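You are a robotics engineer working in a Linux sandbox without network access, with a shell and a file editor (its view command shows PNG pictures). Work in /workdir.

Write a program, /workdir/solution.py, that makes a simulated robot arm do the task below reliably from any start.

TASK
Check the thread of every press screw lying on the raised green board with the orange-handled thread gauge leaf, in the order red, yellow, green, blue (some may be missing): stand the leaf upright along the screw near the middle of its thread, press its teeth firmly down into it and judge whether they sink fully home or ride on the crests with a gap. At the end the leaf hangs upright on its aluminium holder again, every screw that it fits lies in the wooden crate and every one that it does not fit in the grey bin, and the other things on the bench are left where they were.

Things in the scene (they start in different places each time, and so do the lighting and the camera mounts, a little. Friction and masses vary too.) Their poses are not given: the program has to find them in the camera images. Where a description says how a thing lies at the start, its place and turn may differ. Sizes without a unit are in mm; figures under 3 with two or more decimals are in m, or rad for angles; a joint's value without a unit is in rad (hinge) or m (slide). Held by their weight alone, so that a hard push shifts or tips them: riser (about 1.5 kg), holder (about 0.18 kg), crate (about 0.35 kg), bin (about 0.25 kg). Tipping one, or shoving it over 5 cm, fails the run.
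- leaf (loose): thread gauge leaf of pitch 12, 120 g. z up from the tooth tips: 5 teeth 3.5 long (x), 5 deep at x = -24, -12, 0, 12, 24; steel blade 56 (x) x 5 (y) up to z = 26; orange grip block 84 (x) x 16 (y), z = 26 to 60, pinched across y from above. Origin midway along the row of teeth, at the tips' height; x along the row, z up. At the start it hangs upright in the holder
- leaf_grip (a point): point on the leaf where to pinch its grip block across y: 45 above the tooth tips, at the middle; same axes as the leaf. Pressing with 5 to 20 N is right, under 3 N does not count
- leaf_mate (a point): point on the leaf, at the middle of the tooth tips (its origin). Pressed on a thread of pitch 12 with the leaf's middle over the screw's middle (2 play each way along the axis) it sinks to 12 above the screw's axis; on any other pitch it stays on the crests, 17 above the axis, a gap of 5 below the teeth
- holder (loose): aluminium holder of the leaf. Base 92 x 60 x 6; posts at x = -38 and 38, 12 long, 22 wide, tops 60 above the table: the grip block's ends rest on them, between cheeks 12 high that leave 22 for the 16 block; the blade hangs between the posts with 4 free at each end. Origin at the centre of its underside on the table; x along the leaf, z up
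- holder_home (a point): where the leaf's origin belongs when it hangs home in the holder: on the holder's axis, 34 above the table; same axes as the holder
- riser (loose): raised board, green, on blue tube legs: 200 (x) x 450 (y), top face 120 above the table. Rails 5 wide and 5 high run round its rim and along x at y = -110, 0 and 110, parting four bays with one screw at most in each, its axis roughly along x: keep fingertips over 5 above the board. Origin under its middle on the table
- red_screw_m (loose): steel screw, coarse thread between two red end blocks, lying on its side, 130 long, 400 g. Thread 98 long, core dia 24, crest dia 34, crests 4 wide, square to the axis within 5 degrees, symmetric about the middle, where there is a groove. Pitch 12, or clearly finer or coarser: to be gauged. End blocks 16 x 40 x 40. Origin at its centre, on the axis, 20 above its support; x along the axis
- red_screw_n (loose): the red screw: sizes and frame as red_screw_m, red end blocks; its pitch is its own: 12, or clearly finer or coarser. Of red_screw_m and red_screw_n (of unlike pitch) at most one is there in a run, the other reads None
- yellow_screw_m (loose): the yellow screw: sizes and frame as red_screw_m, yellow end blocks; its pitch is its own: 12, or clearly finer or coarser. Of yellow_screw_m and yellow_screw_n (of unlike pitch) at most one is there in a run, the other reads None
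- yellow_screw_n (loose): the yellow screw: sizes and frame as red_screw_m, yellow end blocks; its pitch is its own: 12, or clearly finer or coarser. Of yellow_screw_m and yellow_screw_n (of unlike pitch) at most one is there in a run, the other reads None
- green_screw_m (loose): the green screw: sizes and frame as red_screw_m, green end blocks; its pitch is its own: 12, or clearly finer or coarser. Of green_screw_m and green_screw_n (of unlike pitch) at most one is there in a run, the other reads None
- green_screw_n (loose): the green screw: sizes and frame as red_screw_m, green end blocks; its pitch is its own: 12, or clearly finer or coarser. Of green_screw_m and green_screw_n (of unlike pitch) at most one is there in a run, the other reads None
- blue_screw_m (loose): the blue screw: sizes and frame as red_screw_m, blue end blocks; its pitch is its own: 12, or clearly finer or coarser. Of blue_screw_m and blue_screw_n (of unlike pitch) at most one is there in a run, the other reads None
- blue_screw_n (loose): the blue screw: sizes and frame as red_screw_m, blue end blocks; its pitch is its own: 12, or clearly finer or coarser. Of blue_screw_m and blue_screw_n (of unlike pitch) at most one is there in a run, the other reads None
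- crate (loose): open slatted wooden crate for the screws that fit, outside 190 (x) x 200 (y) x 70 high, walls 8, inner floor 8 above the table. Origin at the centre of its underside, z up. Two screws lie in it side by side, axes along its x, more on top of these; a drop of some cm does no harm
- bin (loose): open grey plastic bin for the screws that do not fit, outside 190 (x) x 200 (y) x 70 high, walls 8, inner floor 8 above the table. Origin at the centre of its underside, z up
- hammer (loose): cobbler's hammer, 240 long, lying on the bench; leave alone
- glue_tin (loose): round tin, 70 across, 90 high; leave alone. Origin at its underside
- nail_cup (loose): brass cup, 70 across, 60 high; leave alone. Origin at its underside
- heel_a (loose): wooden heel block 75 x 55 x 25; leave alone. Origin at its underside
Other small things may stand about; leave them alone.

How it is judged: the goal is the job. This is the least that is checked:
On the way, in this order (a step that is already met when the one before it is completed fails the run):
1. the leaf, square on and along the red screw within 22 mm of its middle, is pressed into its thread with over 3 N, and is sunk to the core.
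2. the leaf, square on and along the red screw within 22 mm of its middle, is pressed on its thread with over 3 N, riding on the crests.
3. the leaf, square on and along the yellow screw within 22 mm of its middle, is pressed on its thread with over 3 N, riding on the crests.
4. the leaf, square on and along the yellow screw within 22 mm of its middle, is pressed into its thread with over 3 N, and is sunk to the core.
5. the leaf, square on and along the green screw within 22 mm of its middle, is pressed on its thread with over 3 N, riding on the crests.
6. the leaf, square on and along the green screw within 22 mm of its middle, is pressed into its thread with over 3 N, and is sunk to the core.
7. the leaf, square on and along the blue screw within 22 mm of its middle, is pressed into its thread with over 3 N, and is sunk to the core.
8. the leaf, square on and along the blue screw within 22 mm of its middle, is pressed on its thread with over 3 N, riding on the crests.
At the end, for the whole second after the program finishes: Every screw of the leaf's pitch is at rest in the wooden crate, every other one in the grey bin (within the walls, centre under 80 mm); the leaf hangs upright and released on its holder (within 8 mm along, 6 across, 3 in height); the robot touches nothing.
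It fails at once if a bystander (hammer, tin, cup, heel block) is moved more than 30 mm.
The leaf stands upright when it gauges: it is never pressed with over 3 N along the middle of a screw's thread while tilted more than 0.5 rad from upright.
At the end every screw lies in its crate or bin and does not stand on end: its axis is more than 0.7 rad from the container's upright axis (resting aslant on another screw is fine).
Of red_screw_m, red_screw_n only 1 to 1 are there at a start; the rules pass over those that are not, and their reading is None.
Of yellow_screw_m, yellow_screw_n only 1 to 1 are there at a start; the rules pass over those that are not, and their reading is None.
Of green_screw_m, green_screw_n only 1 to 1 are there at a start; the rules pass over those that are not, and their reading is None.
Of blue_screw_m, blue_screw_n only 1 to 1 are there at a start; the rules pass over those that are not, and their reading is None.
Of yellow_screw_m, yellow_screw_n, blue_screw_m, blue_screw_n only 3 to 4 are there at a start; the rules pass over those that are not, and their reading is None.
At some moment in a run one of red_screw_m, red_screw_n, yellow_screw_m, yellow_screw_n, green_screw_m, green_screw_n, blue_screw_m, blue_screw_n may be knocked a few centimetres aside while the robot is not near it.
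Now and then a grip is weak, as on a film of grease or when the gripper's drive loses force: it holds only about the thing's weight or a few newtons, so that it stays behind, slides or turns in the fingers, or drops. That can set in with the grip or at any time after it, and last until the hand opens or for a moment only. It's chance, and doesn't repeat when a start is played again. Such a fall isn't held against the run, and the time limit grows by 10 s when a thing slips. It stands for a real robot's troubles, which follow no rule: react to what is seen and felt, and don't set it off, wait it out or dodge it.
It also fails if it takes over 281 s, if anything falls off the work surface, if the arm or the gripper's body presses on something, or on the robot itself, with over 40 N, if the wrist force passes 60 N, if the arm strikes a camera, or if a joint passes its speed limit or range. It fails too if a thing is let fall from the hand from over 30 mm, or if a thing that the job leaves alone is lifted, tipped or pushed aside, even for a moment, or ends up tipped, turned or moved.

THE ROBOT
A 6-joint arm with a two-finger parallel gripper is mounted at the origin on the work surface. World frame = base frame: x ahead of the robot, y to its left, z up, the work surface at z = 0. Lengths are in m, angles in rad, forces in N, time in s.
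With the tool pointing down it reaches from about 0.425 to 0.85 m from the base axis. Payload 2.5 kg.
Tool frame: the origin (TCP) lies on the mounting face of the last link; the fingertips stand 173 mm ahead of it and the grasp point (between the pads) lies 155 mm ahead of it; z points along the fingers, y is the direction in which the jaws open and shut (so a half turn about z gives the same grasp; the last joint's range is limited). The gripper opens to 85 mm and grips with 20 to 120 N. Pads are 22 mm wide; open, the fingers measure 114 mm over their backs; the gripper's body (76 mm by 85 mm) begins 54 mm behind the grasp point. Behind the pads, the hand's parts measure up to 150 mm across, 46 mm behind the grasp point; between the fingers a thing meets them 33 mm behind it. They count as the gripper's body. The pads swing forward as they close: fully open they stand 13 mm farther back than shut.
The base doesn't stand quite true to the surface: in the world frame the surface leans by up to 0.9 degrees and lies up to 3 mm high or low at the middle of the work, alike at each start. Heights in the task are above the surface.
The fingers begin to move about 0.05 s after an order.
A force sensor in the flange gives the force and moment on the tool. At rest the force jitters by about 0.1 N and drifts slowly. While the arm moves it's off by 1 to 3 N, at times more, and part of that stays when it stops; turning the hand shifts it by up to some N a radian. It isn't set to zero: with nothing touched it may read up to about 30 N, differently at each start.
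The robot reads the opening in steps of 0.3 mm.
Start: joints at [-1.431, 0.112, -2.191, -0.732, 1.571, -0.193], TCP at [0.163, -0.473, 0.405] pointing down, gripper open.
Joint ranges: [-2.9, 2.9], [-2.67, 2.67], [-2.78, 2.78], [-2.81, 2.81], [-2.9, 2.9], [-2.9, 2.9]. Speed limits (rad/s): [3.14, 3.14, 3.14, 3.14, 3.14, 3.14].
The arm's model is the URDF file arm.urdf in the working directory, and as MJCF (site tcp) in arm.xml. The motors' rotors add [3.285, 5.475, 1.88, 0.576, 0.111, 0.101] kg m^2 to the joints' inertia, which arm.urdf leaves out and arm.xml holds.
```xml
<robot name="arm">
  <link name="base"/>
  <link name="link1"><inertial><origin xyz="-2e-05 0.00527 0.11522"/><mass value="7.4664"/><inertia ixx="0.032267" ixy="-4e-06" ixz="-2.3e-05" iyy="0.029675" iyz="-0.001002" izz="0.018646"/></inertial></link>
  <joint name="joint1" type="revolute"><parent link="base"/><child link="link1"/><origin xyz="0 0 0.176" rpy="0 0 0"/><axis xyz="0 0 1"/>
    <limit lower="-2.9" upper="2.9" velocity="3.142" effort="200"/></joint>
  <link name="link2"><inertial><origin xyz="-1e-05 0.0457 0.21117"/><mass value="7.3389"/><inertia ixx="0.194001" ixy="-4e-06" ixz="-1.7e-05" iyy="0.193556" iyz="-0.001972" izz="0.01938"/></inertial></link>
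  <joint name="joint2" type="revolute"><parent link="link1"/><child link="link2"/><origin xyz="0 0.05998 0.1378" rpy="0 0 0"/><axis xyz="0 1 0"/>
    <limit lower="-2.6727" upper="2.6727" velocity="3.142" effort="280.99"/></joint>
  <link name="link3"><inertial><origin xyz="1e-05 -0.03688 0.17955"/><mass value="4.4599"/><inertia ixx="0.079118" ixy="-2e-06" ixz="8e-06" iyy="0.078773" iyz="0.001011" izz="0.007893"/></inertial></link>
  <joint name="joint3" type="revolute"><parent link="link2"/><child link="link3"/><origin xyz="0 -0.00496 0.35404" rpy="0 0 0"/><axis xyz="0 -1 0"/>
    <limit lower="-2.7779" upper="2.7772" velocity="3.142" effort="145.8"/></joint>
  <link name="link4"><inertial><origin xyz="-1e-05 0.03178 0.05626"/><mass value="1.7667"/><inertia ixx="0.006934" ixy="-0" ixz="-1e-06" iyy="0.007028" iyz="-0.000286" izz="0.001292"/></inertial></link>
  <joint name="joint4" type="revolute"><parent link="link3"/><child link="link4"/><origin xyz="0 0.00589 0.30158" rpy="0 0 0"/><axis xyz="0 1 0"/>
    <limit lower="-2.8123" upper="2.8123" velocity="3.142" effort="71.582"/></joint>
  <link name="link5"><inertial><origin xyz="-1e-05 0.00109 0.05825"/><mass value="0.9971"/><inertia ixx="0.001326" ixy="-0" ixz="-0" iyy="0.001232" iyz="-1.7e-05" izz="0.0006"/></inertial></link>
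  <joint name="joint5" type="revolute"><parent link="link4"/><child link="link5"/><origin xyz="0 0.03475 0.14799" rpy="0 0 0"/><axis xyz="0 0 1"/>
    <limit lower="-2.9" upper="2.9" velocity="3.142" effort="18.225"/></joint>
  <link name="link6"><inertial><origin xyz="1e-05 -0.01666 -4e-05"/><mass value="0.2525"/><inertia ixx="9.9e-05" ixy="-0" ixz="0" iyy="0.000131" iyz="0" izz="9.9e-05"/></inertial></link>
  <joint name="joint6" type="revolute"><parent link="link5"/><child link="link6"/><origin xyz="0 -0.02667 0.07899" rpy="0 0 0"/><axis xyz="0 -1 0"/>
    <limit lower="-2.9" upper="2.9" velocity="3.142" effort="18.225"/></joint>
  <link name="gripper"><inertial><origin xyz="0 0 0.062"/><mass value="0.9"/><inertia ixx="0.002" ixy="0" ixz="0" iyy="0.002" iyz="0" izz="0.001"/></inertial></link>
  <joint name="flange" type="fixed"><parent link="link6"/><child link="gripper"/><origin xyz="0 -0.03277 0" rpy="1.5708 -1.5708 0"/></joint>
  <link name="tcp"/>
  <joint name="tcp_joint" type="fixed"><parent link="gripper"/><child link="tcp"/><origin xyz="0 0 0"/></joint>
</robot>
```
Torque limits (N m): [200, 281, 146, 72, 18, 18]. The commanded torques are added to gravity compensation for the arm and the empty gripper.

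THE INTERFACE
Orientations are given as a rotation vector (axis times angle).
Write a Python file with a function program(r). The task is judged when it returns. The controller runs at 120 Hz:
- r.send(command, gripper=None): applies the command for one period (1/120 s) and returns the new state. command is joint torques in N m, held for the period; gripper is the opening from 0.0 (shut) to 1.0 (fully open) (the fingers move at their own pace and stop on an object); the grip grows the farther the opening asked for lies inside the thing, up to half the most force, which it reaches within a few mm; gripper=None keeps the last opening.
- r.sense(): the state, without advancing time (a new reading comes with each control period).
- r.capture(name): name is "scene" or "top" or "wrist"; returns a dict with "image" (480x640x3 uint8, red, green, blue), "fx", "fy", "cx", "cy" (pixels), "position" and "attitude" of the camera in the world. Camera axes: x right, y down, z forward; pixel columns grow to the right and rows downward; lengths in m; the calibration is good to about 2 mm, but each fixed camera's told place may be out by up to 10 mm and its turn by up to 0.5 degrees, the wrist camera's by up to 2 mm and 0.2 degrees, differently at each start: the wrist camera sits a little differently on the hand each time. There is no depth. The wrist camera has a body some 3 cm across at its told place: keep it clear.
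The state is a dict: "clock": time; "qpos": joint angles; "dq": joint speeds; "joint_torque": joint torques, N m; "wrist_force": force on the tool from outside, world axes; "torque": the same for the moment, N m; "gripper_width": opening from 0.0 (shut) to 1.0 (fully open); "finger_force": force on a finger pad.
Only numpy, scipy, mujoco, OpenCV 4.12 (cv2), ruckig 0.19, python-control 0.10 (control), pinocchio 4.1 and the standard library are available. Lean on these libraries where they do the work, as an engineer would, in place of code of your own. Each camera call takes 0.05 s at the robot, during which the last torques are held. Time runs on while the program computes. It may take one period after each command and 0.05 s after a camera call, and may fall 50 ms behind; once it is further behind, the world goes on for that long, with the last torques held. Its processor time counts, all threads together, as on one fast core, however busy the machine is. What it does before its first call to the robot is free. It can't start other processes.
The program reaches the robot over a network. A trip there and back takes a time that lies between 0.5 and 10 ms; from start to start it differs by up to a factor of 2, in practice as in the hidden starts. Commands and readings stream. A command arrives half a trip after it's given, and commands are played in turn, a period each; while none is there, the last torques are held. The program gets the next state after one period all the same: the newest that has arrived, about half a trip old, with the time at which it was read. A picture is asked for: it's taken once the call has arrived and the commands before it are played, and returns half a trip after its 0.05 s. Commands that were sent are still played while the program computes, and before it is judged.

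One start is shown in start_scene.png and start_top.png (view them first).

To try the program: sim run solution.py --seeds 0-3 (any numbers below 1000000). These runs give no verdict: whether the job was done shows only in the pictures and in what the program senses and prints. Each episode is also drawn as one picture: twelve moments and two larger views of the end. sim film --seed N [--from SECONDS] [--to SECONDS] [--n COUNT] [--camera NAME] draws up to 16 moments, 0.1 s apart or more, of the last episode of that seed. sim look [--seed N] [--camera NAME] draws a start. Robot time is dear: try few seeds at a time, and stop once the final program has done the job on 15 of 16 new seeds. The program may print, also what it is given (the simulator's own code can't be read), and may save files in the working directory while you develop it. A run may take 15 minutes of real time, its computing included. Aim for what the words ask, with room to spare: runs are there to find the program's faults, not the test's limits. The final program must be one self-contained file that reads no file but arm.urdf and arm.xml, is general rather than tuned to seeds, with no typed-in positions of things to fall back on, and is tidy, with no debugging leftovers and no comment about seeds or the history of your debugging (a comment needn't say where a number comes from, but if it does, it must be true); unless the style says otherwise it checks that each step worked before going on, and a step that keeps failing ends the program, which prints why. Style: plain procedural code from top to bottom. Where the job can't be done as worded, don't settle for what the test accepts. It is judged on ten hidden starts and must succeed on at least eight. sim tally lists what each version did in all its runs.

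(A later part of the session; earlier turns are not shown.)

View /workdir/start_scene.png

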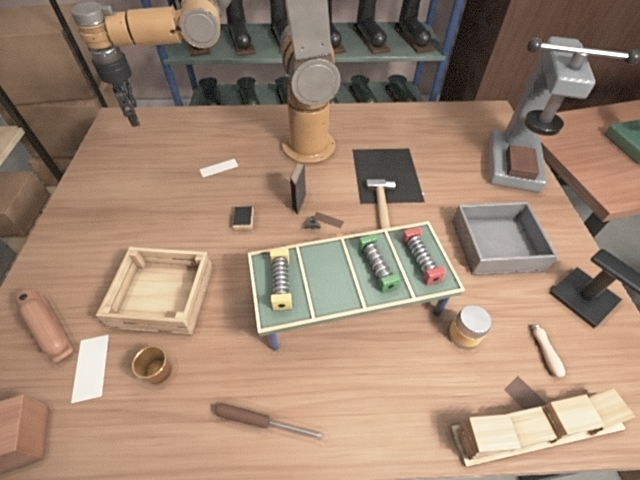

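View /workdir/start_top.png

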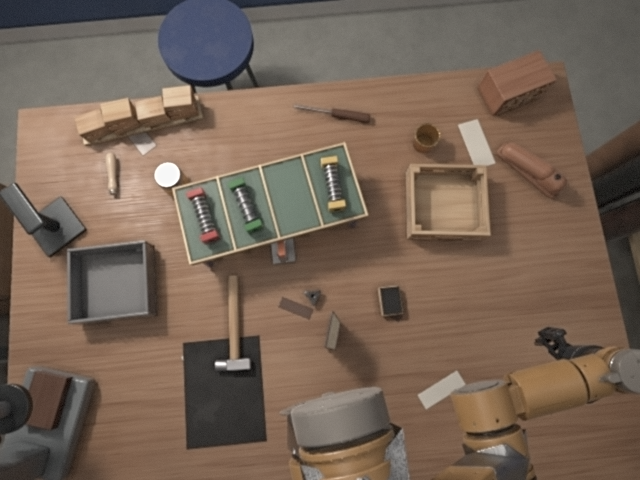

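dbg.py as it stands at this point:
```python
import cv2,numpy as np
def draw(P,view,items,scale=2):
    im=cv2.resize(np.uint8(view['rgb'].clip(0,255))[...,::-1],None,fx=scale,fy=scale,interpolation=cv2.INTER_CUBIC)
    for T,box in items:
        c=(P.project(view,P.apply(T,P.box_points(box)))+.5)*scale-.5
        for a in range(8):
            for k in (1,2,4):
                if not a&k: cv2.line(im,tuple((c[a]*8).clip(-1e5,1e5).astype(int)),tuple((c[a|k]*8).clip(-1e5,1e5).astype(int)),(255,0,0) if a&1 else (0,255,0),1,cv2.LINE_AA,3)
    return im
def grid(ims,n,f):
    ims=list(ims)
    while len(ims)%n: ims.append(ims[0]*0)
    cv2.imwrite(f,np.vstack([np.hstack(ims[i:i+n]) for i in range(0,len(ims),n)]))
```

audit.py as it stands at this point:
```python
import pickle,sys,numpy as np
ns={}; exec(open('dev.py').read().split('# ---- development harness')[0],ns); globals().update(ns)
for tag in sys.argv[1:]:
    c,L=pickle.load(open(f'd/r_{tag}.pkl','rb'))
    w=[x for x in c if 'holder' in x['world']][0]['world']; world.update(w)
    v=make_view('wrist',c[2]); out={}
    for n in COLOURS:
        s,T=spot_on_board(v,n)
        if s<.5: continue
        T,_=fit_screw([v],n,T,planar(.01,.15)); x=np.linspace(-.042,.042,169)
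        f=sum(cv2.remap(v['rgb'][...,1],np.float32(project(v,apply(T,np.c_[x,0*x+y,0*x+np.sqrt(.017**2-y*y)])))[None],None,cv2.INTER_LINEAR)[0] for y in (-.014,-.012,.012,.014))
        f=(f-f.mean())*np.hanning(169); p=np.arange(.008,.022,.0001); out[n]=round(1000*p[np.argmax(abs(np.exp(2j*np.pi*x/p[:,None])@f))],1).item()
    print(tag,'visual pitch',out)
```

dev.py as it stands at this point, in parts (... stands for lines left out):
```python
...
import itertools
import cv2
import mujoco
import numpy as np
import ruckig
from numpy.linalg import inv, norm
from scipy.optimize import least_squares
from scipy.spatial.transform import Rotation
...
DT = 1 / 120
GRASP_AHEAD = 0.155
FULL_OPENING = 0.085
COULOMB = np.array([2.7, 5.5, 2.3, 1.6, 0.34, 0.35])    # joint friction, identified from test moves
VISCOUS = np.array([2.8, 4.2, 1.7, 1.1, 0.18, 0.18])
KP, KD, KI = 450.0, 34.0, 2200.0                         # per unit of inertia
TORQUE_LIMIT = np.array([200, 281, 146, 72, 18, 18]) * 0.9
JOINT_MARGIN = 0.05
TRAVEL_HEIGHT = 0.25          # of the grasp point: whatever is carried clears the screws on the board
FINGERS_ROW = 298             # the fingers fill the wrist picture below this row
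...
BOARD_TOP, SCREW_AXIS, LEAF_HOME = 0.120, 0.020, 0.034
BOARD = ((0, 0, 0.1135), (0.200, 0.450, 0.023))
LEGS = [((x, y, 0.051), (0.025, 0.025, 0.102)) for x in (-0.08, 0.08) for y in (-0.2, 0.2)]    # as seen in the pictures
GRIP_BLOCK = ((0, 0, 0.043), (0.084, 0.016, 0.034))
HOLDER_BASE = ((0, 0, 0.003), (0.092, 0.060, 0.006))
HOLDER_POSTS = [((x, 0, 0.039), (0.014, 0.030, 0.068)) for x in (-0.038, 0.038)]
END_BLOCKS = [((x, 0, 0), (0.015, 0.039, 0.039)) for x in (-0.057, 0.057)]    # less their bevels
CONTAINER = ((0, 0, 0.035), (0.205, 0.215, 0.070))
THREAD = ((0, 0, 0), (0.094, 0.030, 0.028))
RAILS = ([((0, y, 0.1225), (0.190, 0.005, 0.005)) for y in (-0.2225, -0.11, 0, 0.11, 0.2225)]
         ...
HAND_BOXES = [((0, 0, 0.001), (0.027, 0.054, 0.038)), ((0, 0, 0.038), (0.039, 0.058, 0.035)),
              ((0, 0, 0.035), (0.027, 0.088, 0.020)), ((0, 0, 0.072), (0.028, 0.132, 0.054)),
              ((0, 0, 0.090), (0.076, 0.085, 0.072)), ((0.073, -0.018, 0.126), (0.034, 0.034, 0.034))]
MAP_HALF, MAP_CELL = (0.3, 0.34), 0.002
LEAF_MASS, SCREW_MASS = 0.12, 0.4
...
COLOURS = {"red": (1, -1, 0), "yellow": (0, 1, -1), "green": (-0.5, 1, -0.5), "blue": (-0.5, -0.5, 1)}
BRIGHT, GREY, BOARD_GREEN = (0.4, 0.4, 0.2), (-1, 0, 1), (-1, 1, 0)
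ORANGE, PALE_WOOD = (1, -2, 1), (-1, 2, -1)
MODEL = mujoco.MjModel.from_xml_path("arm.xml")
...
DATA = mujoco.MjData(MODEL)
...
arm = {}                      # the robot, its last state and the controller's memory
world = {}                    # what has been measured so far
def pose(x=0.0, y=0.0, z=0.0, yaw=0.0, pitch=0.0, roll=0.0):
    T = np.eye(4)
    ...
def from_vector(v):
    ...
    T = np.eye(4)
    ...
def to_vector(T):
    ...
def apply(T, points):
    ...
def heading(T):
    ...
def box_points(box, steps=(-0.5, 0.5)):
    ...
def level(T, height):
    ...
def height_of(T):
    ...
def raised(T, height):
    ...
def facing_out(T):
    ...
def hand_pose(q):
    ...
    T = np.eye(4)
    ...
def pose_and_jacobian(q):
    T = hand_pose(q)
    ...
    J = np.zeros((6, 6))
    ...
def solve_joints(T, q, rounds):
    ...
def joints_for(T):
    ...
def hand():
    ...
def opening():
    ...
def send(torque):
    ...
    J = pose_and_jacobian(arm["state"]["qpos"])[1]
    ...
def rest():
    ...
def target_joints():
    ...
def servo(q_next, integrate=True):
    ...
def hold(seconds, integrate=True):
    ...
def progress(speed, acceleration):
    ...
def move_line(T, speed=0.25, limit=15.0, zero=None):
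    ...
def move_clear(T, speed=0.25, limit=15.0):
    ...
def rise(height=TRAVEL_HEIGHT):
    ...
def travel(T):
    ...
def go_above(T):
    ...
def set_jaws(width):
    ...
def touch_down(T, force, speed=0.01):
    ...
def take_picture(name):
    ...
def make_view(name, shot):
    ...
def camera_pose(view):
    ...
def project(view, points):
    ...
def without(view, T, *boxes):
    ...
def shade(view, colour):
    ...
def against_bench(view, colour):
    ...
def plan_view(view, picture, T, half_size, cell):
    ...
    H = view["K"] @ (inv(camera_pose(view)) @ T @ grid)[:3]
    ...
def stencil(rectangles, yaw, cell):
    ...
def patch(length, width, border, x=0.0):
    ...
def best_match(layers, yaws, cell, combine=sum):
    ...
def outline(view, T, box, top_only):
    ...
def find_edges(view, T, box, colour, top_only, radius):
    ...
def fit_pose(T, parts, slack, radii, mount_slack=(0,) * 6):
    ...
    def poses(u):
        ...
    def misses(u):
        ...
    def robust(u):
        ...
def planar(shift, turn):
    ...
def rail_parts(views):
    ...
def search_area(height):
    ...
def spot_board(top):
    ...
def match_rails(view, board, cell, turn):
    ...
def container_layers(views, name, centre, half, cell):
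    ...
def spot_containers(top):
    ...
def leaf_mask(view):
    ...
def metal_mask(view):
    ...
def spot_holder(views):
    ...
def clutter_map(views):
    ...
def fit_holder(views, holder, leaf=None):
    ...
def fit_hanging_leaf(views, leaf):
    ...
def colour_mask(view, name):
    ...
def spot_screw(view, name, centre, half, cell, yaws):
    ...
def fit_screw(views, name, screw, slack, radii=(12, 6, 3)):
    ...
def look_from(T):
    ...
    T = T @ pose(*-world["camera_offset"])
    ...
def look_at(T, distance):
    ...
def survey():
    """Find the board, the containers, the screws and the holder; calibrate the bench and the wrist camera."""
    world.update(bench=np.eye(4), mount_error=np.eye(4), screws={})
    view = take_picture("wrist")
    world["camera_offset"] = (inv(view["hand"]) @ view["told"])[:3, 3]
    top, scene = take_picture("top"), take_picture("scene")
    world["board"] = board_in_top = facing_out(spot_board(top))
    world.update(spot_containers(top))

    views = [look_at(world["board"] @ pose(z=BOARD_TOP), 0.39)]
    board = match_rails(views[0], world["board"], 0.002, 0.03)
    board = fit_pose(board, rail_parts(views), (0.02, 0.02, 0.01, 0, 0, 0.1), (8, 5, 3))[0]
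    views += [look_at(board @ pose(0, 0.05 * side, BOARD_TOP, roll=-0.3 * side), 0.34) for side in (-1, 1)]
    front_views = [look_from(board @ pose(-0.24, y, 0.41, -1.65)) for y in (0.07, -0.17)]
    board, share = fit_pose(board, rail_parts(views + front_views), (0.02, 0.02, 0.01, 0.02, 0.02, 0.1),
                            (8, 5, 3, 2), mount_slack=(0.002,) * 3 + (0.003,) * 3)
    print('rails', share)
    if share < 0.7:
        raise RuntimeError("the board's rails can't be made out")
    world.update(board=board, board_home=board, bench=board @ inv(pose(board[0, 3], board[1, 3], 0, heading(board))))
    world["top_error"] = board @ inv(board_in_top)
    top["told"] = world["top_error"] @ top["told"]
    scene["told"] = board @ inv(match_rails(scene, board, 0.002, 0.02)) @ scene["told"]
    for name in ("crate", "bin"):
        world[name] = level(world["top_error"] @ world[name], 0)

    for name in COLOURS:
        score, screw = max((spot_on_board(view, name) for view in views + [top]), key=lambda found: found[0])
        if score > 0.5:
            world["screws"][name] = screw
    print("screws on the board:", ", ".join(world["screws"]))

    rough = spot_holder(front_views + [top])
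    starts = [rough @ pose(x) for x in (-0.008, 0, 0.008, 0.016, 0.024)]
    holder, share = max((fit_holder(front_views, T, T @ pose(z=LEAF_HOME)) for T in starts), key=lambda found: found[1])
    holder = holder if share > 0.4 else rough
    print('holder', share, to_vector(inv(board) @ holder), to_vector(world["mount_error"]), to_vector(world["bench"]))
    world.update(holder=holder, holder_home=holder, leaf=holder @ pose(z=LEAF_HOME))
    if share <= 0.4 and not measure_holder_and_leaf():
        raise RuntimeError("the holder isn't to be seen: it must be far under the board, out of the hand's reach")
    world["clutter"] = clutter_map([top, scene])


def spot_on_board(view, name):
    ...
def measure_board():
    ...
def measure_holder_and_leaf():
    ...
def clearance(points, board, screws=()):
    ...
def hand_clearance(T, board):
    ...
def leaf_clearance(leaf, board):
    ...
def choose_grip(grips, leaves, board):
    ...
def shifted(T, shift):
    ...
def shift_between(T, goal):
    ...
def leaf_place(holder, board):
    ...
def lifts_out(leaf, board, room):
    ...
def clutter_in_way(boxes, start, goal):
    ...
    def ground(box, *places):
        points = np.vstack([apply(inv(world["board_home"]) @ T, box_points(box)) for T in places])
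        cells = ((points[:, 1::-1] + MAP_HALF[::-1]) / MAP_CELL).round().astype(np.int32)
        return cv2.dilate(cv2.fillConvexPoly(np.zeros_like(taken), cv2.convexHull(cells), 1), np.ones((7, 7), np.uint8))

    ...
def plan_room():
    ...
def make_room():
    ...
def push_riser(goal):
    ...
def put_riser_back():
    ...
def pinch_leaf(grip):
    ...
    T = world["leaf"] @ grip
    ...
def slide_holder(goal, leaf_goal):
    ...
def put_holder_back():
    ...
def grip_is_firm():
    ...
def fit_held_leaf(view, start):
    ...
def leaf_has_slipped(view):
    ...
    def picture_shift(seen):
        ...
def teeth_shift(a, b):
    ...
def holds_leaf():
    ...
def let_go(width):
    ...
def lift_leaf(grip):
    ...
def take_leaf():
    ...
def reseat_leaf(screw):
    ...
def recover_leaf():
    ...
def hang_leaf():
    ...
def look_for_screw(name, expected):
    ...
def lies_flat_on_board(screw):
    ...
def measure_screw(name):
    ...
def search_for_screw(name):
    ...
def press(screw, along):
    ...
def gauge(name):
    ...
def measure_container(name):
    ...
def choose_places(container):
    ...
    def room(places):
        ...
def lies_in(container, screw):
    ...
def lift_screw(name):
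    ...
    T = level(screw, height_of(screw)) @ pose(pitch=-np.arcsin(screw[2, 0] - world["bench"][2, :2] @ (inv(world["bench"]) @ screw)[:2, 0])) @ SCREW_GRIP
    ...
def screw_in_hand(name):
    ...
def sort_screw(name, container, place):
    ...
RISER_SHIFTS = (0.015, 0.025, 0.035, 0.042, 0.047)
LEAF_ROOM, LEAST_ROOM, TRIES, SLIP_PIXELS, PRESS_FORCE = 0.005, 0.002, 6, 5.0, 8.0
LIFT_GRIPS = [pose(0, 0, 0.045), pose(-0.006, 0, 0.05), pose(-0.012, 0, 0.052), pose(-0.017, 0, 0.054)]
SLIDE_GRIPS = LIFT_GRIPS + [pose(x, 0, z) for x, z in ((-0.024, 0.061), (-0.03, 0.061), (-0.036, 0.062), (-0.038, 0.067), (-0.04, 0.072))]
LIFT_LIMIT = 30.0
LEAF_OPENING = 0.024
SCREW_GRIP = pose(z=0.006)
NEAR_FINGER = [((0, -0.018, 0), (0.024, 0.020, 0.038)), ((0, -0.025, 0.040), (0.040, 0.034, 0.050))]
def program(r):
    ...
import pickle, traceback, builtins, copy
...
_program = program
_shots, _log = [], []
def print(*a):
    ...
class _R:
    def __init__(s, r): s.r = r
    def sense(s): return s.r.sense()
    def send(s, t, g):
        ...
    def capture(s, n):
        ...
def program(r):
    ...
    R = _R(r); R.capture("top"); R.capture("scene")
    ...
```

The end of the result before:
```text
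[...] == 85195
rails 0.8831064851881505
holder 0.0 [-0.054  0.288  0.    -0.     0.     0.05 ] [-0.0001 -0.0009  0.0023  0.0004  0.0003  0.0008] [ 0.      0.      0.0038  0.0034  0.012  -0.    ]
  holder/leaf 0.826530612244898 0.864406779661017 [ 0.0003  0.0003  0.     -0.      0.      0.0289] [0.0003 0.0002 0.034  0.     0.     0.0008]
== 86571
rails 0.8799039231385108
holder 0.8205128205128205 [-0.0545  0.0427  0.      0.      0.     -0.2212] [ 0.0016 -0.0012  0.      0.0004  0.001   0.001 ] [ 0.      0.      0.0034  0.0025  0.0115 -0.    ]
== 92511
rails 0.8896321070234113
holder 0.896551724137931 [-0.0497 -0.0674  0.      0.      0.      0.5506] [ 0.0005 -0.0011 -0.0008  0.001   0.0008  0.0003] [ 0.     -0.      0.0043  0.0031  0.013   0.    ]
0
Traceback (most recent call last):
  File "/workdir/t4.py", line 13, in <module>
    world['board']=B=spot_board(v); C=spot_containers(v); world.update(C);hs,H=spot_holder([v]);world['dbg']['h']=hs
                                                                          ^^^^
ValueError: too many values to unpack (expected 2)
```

```bash
cd /workdir; cat > audit.py <<'E'
import pickle,sys,re,numpy as np,types
from dbg import grid
P=types.ModuleType('P'); exec(open('dev.py').read().split('# ---- development harness')[0],P.__dict__); globals().update({k:v for k,v in P.__dict__.items() if k[0]!='_'})
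ims=[]
for seed in sys.argv[1:]:
    txt=open(f'o{seed}.txt').read(); tag=re.search(r'tag (\d+)',txt).group(1)
    c,L=pickle.load(open(f'd/r_{tag}.pkl','rb'))
    print('==',txt.split('\n')[0],txt.split('\n')[1].split(':',1)[1],tag)
    for l in txt.split('\n'):
        if re.search('overhangs|failed|poor|askew|dropped|search|clear reading|Error|tilted|slipped|topped|board moved',l): print('   ',l.strip())
    world.update([x for x in c if 'holder' in x['world']][0]['world']); world['board']=world['board_home']
    out={}
    for n in COLOURS:
        sp=0
        for k in (3,4,5):
            v=make_view('wrist',c[k]); s,T=spot_on_board(v,n)
            if s<.5: continue
            T,_=fit_screw([v],n,T,planar(.01,.15)); x=np.linspace(-.042,.042,169); p=np.arange(.0085,.02,.0001)
            for y in (-.014,-.008,0,.008,.014):
                f=cv2.remap(v['rgb'][...,1],np.float32(project(v,apply(T,np.c_[x,0*x+y,0*x+np.sqrt(.017**2-y*y)])))[None],None,cv2.INTER_LINEAR)[0]
                sp=sp+abs(np.exp(2j*np.pi*x/p[:,None])@((f-f.mean())*np.hanning(169)))
        if np.ndim(sp):
            pit=1000*p[sp.argmax()]; m=re.search(n+r': the teeth go (\S+) mm.*(fits|not fit)',txt)
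            out[n]=(round(float(pit),1),m and m.group(1),'?' if not m else 'ok' if (abs(pit-12)<1)==(m.group(2)=='fits') else 'WRONG')
    print('    pitch/depth',out)
    ff=L[:,20]; hold=(L[:,21]==0)&(L[:,19]>.1); weak=hold&(ff<30); st=np.where(np.diff(hold.astype(int))>0)[0]
    ev=[]
    for i in st:
        j=i+1
        while j<len(L) and hold[j]: j+=1
        f=ff[i+1:j]; on=np.argmax(f>45) if (f>45).any() else 0; w=np.where(f[on:]<30)[0]
        if len(w)>3 and (len(w)<len(f)-on-12 or on==0) and L[i+1+on+w[0],0]<L[j-1,0]-.05: ev.append((round(L[i+1+on,0],1),'after',round(L[i+1+on+w[0],0]-L[i+1+on,0],2),'for',round(len(w)/120,2),'N',round(np.median(f[on:][w]),1)))
    print('    grips',len(st),'weak',[tuple(map(str,e)) for e in ev])
    a,b=c[1]['image'],c[-2]['image']; a2,b2=c[2]['image'],c[-1]['image']
    mix=lambda a,b:np.dstack([b[...,1],b[...,1],a[...,1]])
    im=np.hstack([b[60:400,40:600,::-1],mix(a,b)[60:400,40:600],mix(a2,b2)[110:450,40:600]]).copy(); cv2.putText(im,seed,(5,25),0,.9,(255,255,255),2); ims.append(im)
grid(ims,1,'m1.png')
E
cat > batch.sh <<'E'
f=$1; shift
printf '%s\n' "$@" | xargs -P4 -I{} sh -c "sim run $f --seeds {} > o{}.txt"
E
bash batch.sh dev.py 100 101 102 103 104 105 106 107; python3 audit.py 100 101 102 103; cp m1.png m2.png;  python3 audit.py 104 105 106 107
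```

View /workdir/m2.png

View /workdir/m1.png

```text
== seed 100: ran (152.51 s, 2.2 s of it while the program computed)  {'wrist_N': 10.2, 'joint_speed': 0.58} 76529
    11.7 the board overhangs the leaf: drawing the holder out 38 mm
    36.5   slipped? [  1.6637   0.       0.5348  -0.     -38.2712   0.    ] 2.0
    pitch/depth {'red': (12.0, '4.9', 'ok'), 'yellow': (12.0, '4.9', 'ok'), 'green': (15.9, '-0.1', 'ok'), 'blue': (9.0, '0.0', 'ok')}
    grips 7 weak []
== seed 101: ran (149.52 s, 2.09 s of it while the program computed)  {'wrist_N': 9.05, 'joint_speed': 0.58} 61810
    12.0 the board overhangs the leaf: drawing the holder out 9 mm
    pitch/depth {'red': (16.0, '-0.1', 'ok'), 'yellow': (12.0, '4.9', 'ok'), 'green': (12.0, '4.9', 'ok'), 'blue': (9.0, '0.0', 'ok')}
    grips 7 weak []
== seed 102: ran (10.97 s, 0.63 s of it while the program computed)  {'wrist_N': 2.03, 'joint_speed': 0.58} 60675
    raise RuntimeError("the board's rails can't be made out")
    RuntimeError: the board's rails can't be made out
== seed 104: ran (141.07 s, 2.02 s of it while the program computed)  {'wrist_N': 8.34, 'joint_speed': 0.58} 81481
    pitch/depth {'red': (16.0, '-0.0', 'ok'), 'yellow': (9.0, '0.1', 'ok'), 'green': (15.8, '-0.0', 'ok'), 'blue': (8.9, '0.1', 'ok')}
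    grips 5 weak []
== seed 105: ran (132.56 s, 2.13 s of it while the program computed)  {'wrist_N': 7.98, 'joint_speed': 0.58} 55911
    11.7 the board overhangs the leaf: drawing the holder out 4 mm
    43.6   search yellow [np.float32(0.9063469), np.float32(0.12830001)] [0.5728 0.2499 0.1378 0.006  0.0119 0.2839]
    pitch/depth {'red': (15.8, '-0.1', 'ok'), 'yellow': (12.0, '4.9', 'ok'), 'green': (15.9, '-0.1', 'ok')}
    grips 6 weak []
== seed 106: ran (128.39 s, 1.42 s of it while the program computed)  {'wrist_N': 8.93, 'joint_speed': 0.58} 56154
    11.5 the board overhangs the leaf: drawing the holder out 18 mm
    pitch/depth {'red': (8.5, '-0.1', 'ok'), 'yellow': (9.0, '-0.0', 'ok'), 'green': (15.9, '-0.1', 'ok')}
    grips 6 weak [('91.3', 'after', '2.73', 'for', '0.04', 'N', '28.0')]
== seed 107: ran (13.39 s, 1.36 s of it while the program computed)  {'wrist_N': 1.83, 'joint_speed': 0.58} 51978
    raise RuntimeError("the holder isn't to be seen: it must be far under the board, out of the hand's reach")
    RuntimeError: the holder isn't to be seen: it must be far under the board, out of the hand's reach
    pitch/depth {'red': (12.0, None, '?'), 'yellow': (9.0, None, '?'), 'green': (15.9, None, '?'), 'blue': (12.0, None, '?')}
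    grips 0 weak []
Traceback (most recent call last):
  File "/workdir/audit.py", line 11, in <module>
    world.update([x for x in c if 'holder' in x['world']][0]['world']); world['board']=world['board_home']
                 ~~~~~~~~~~~~~~~~~~~~~~~~~~~~~~~~~~~~~~~~^^^
IndexError: list index out of range
```

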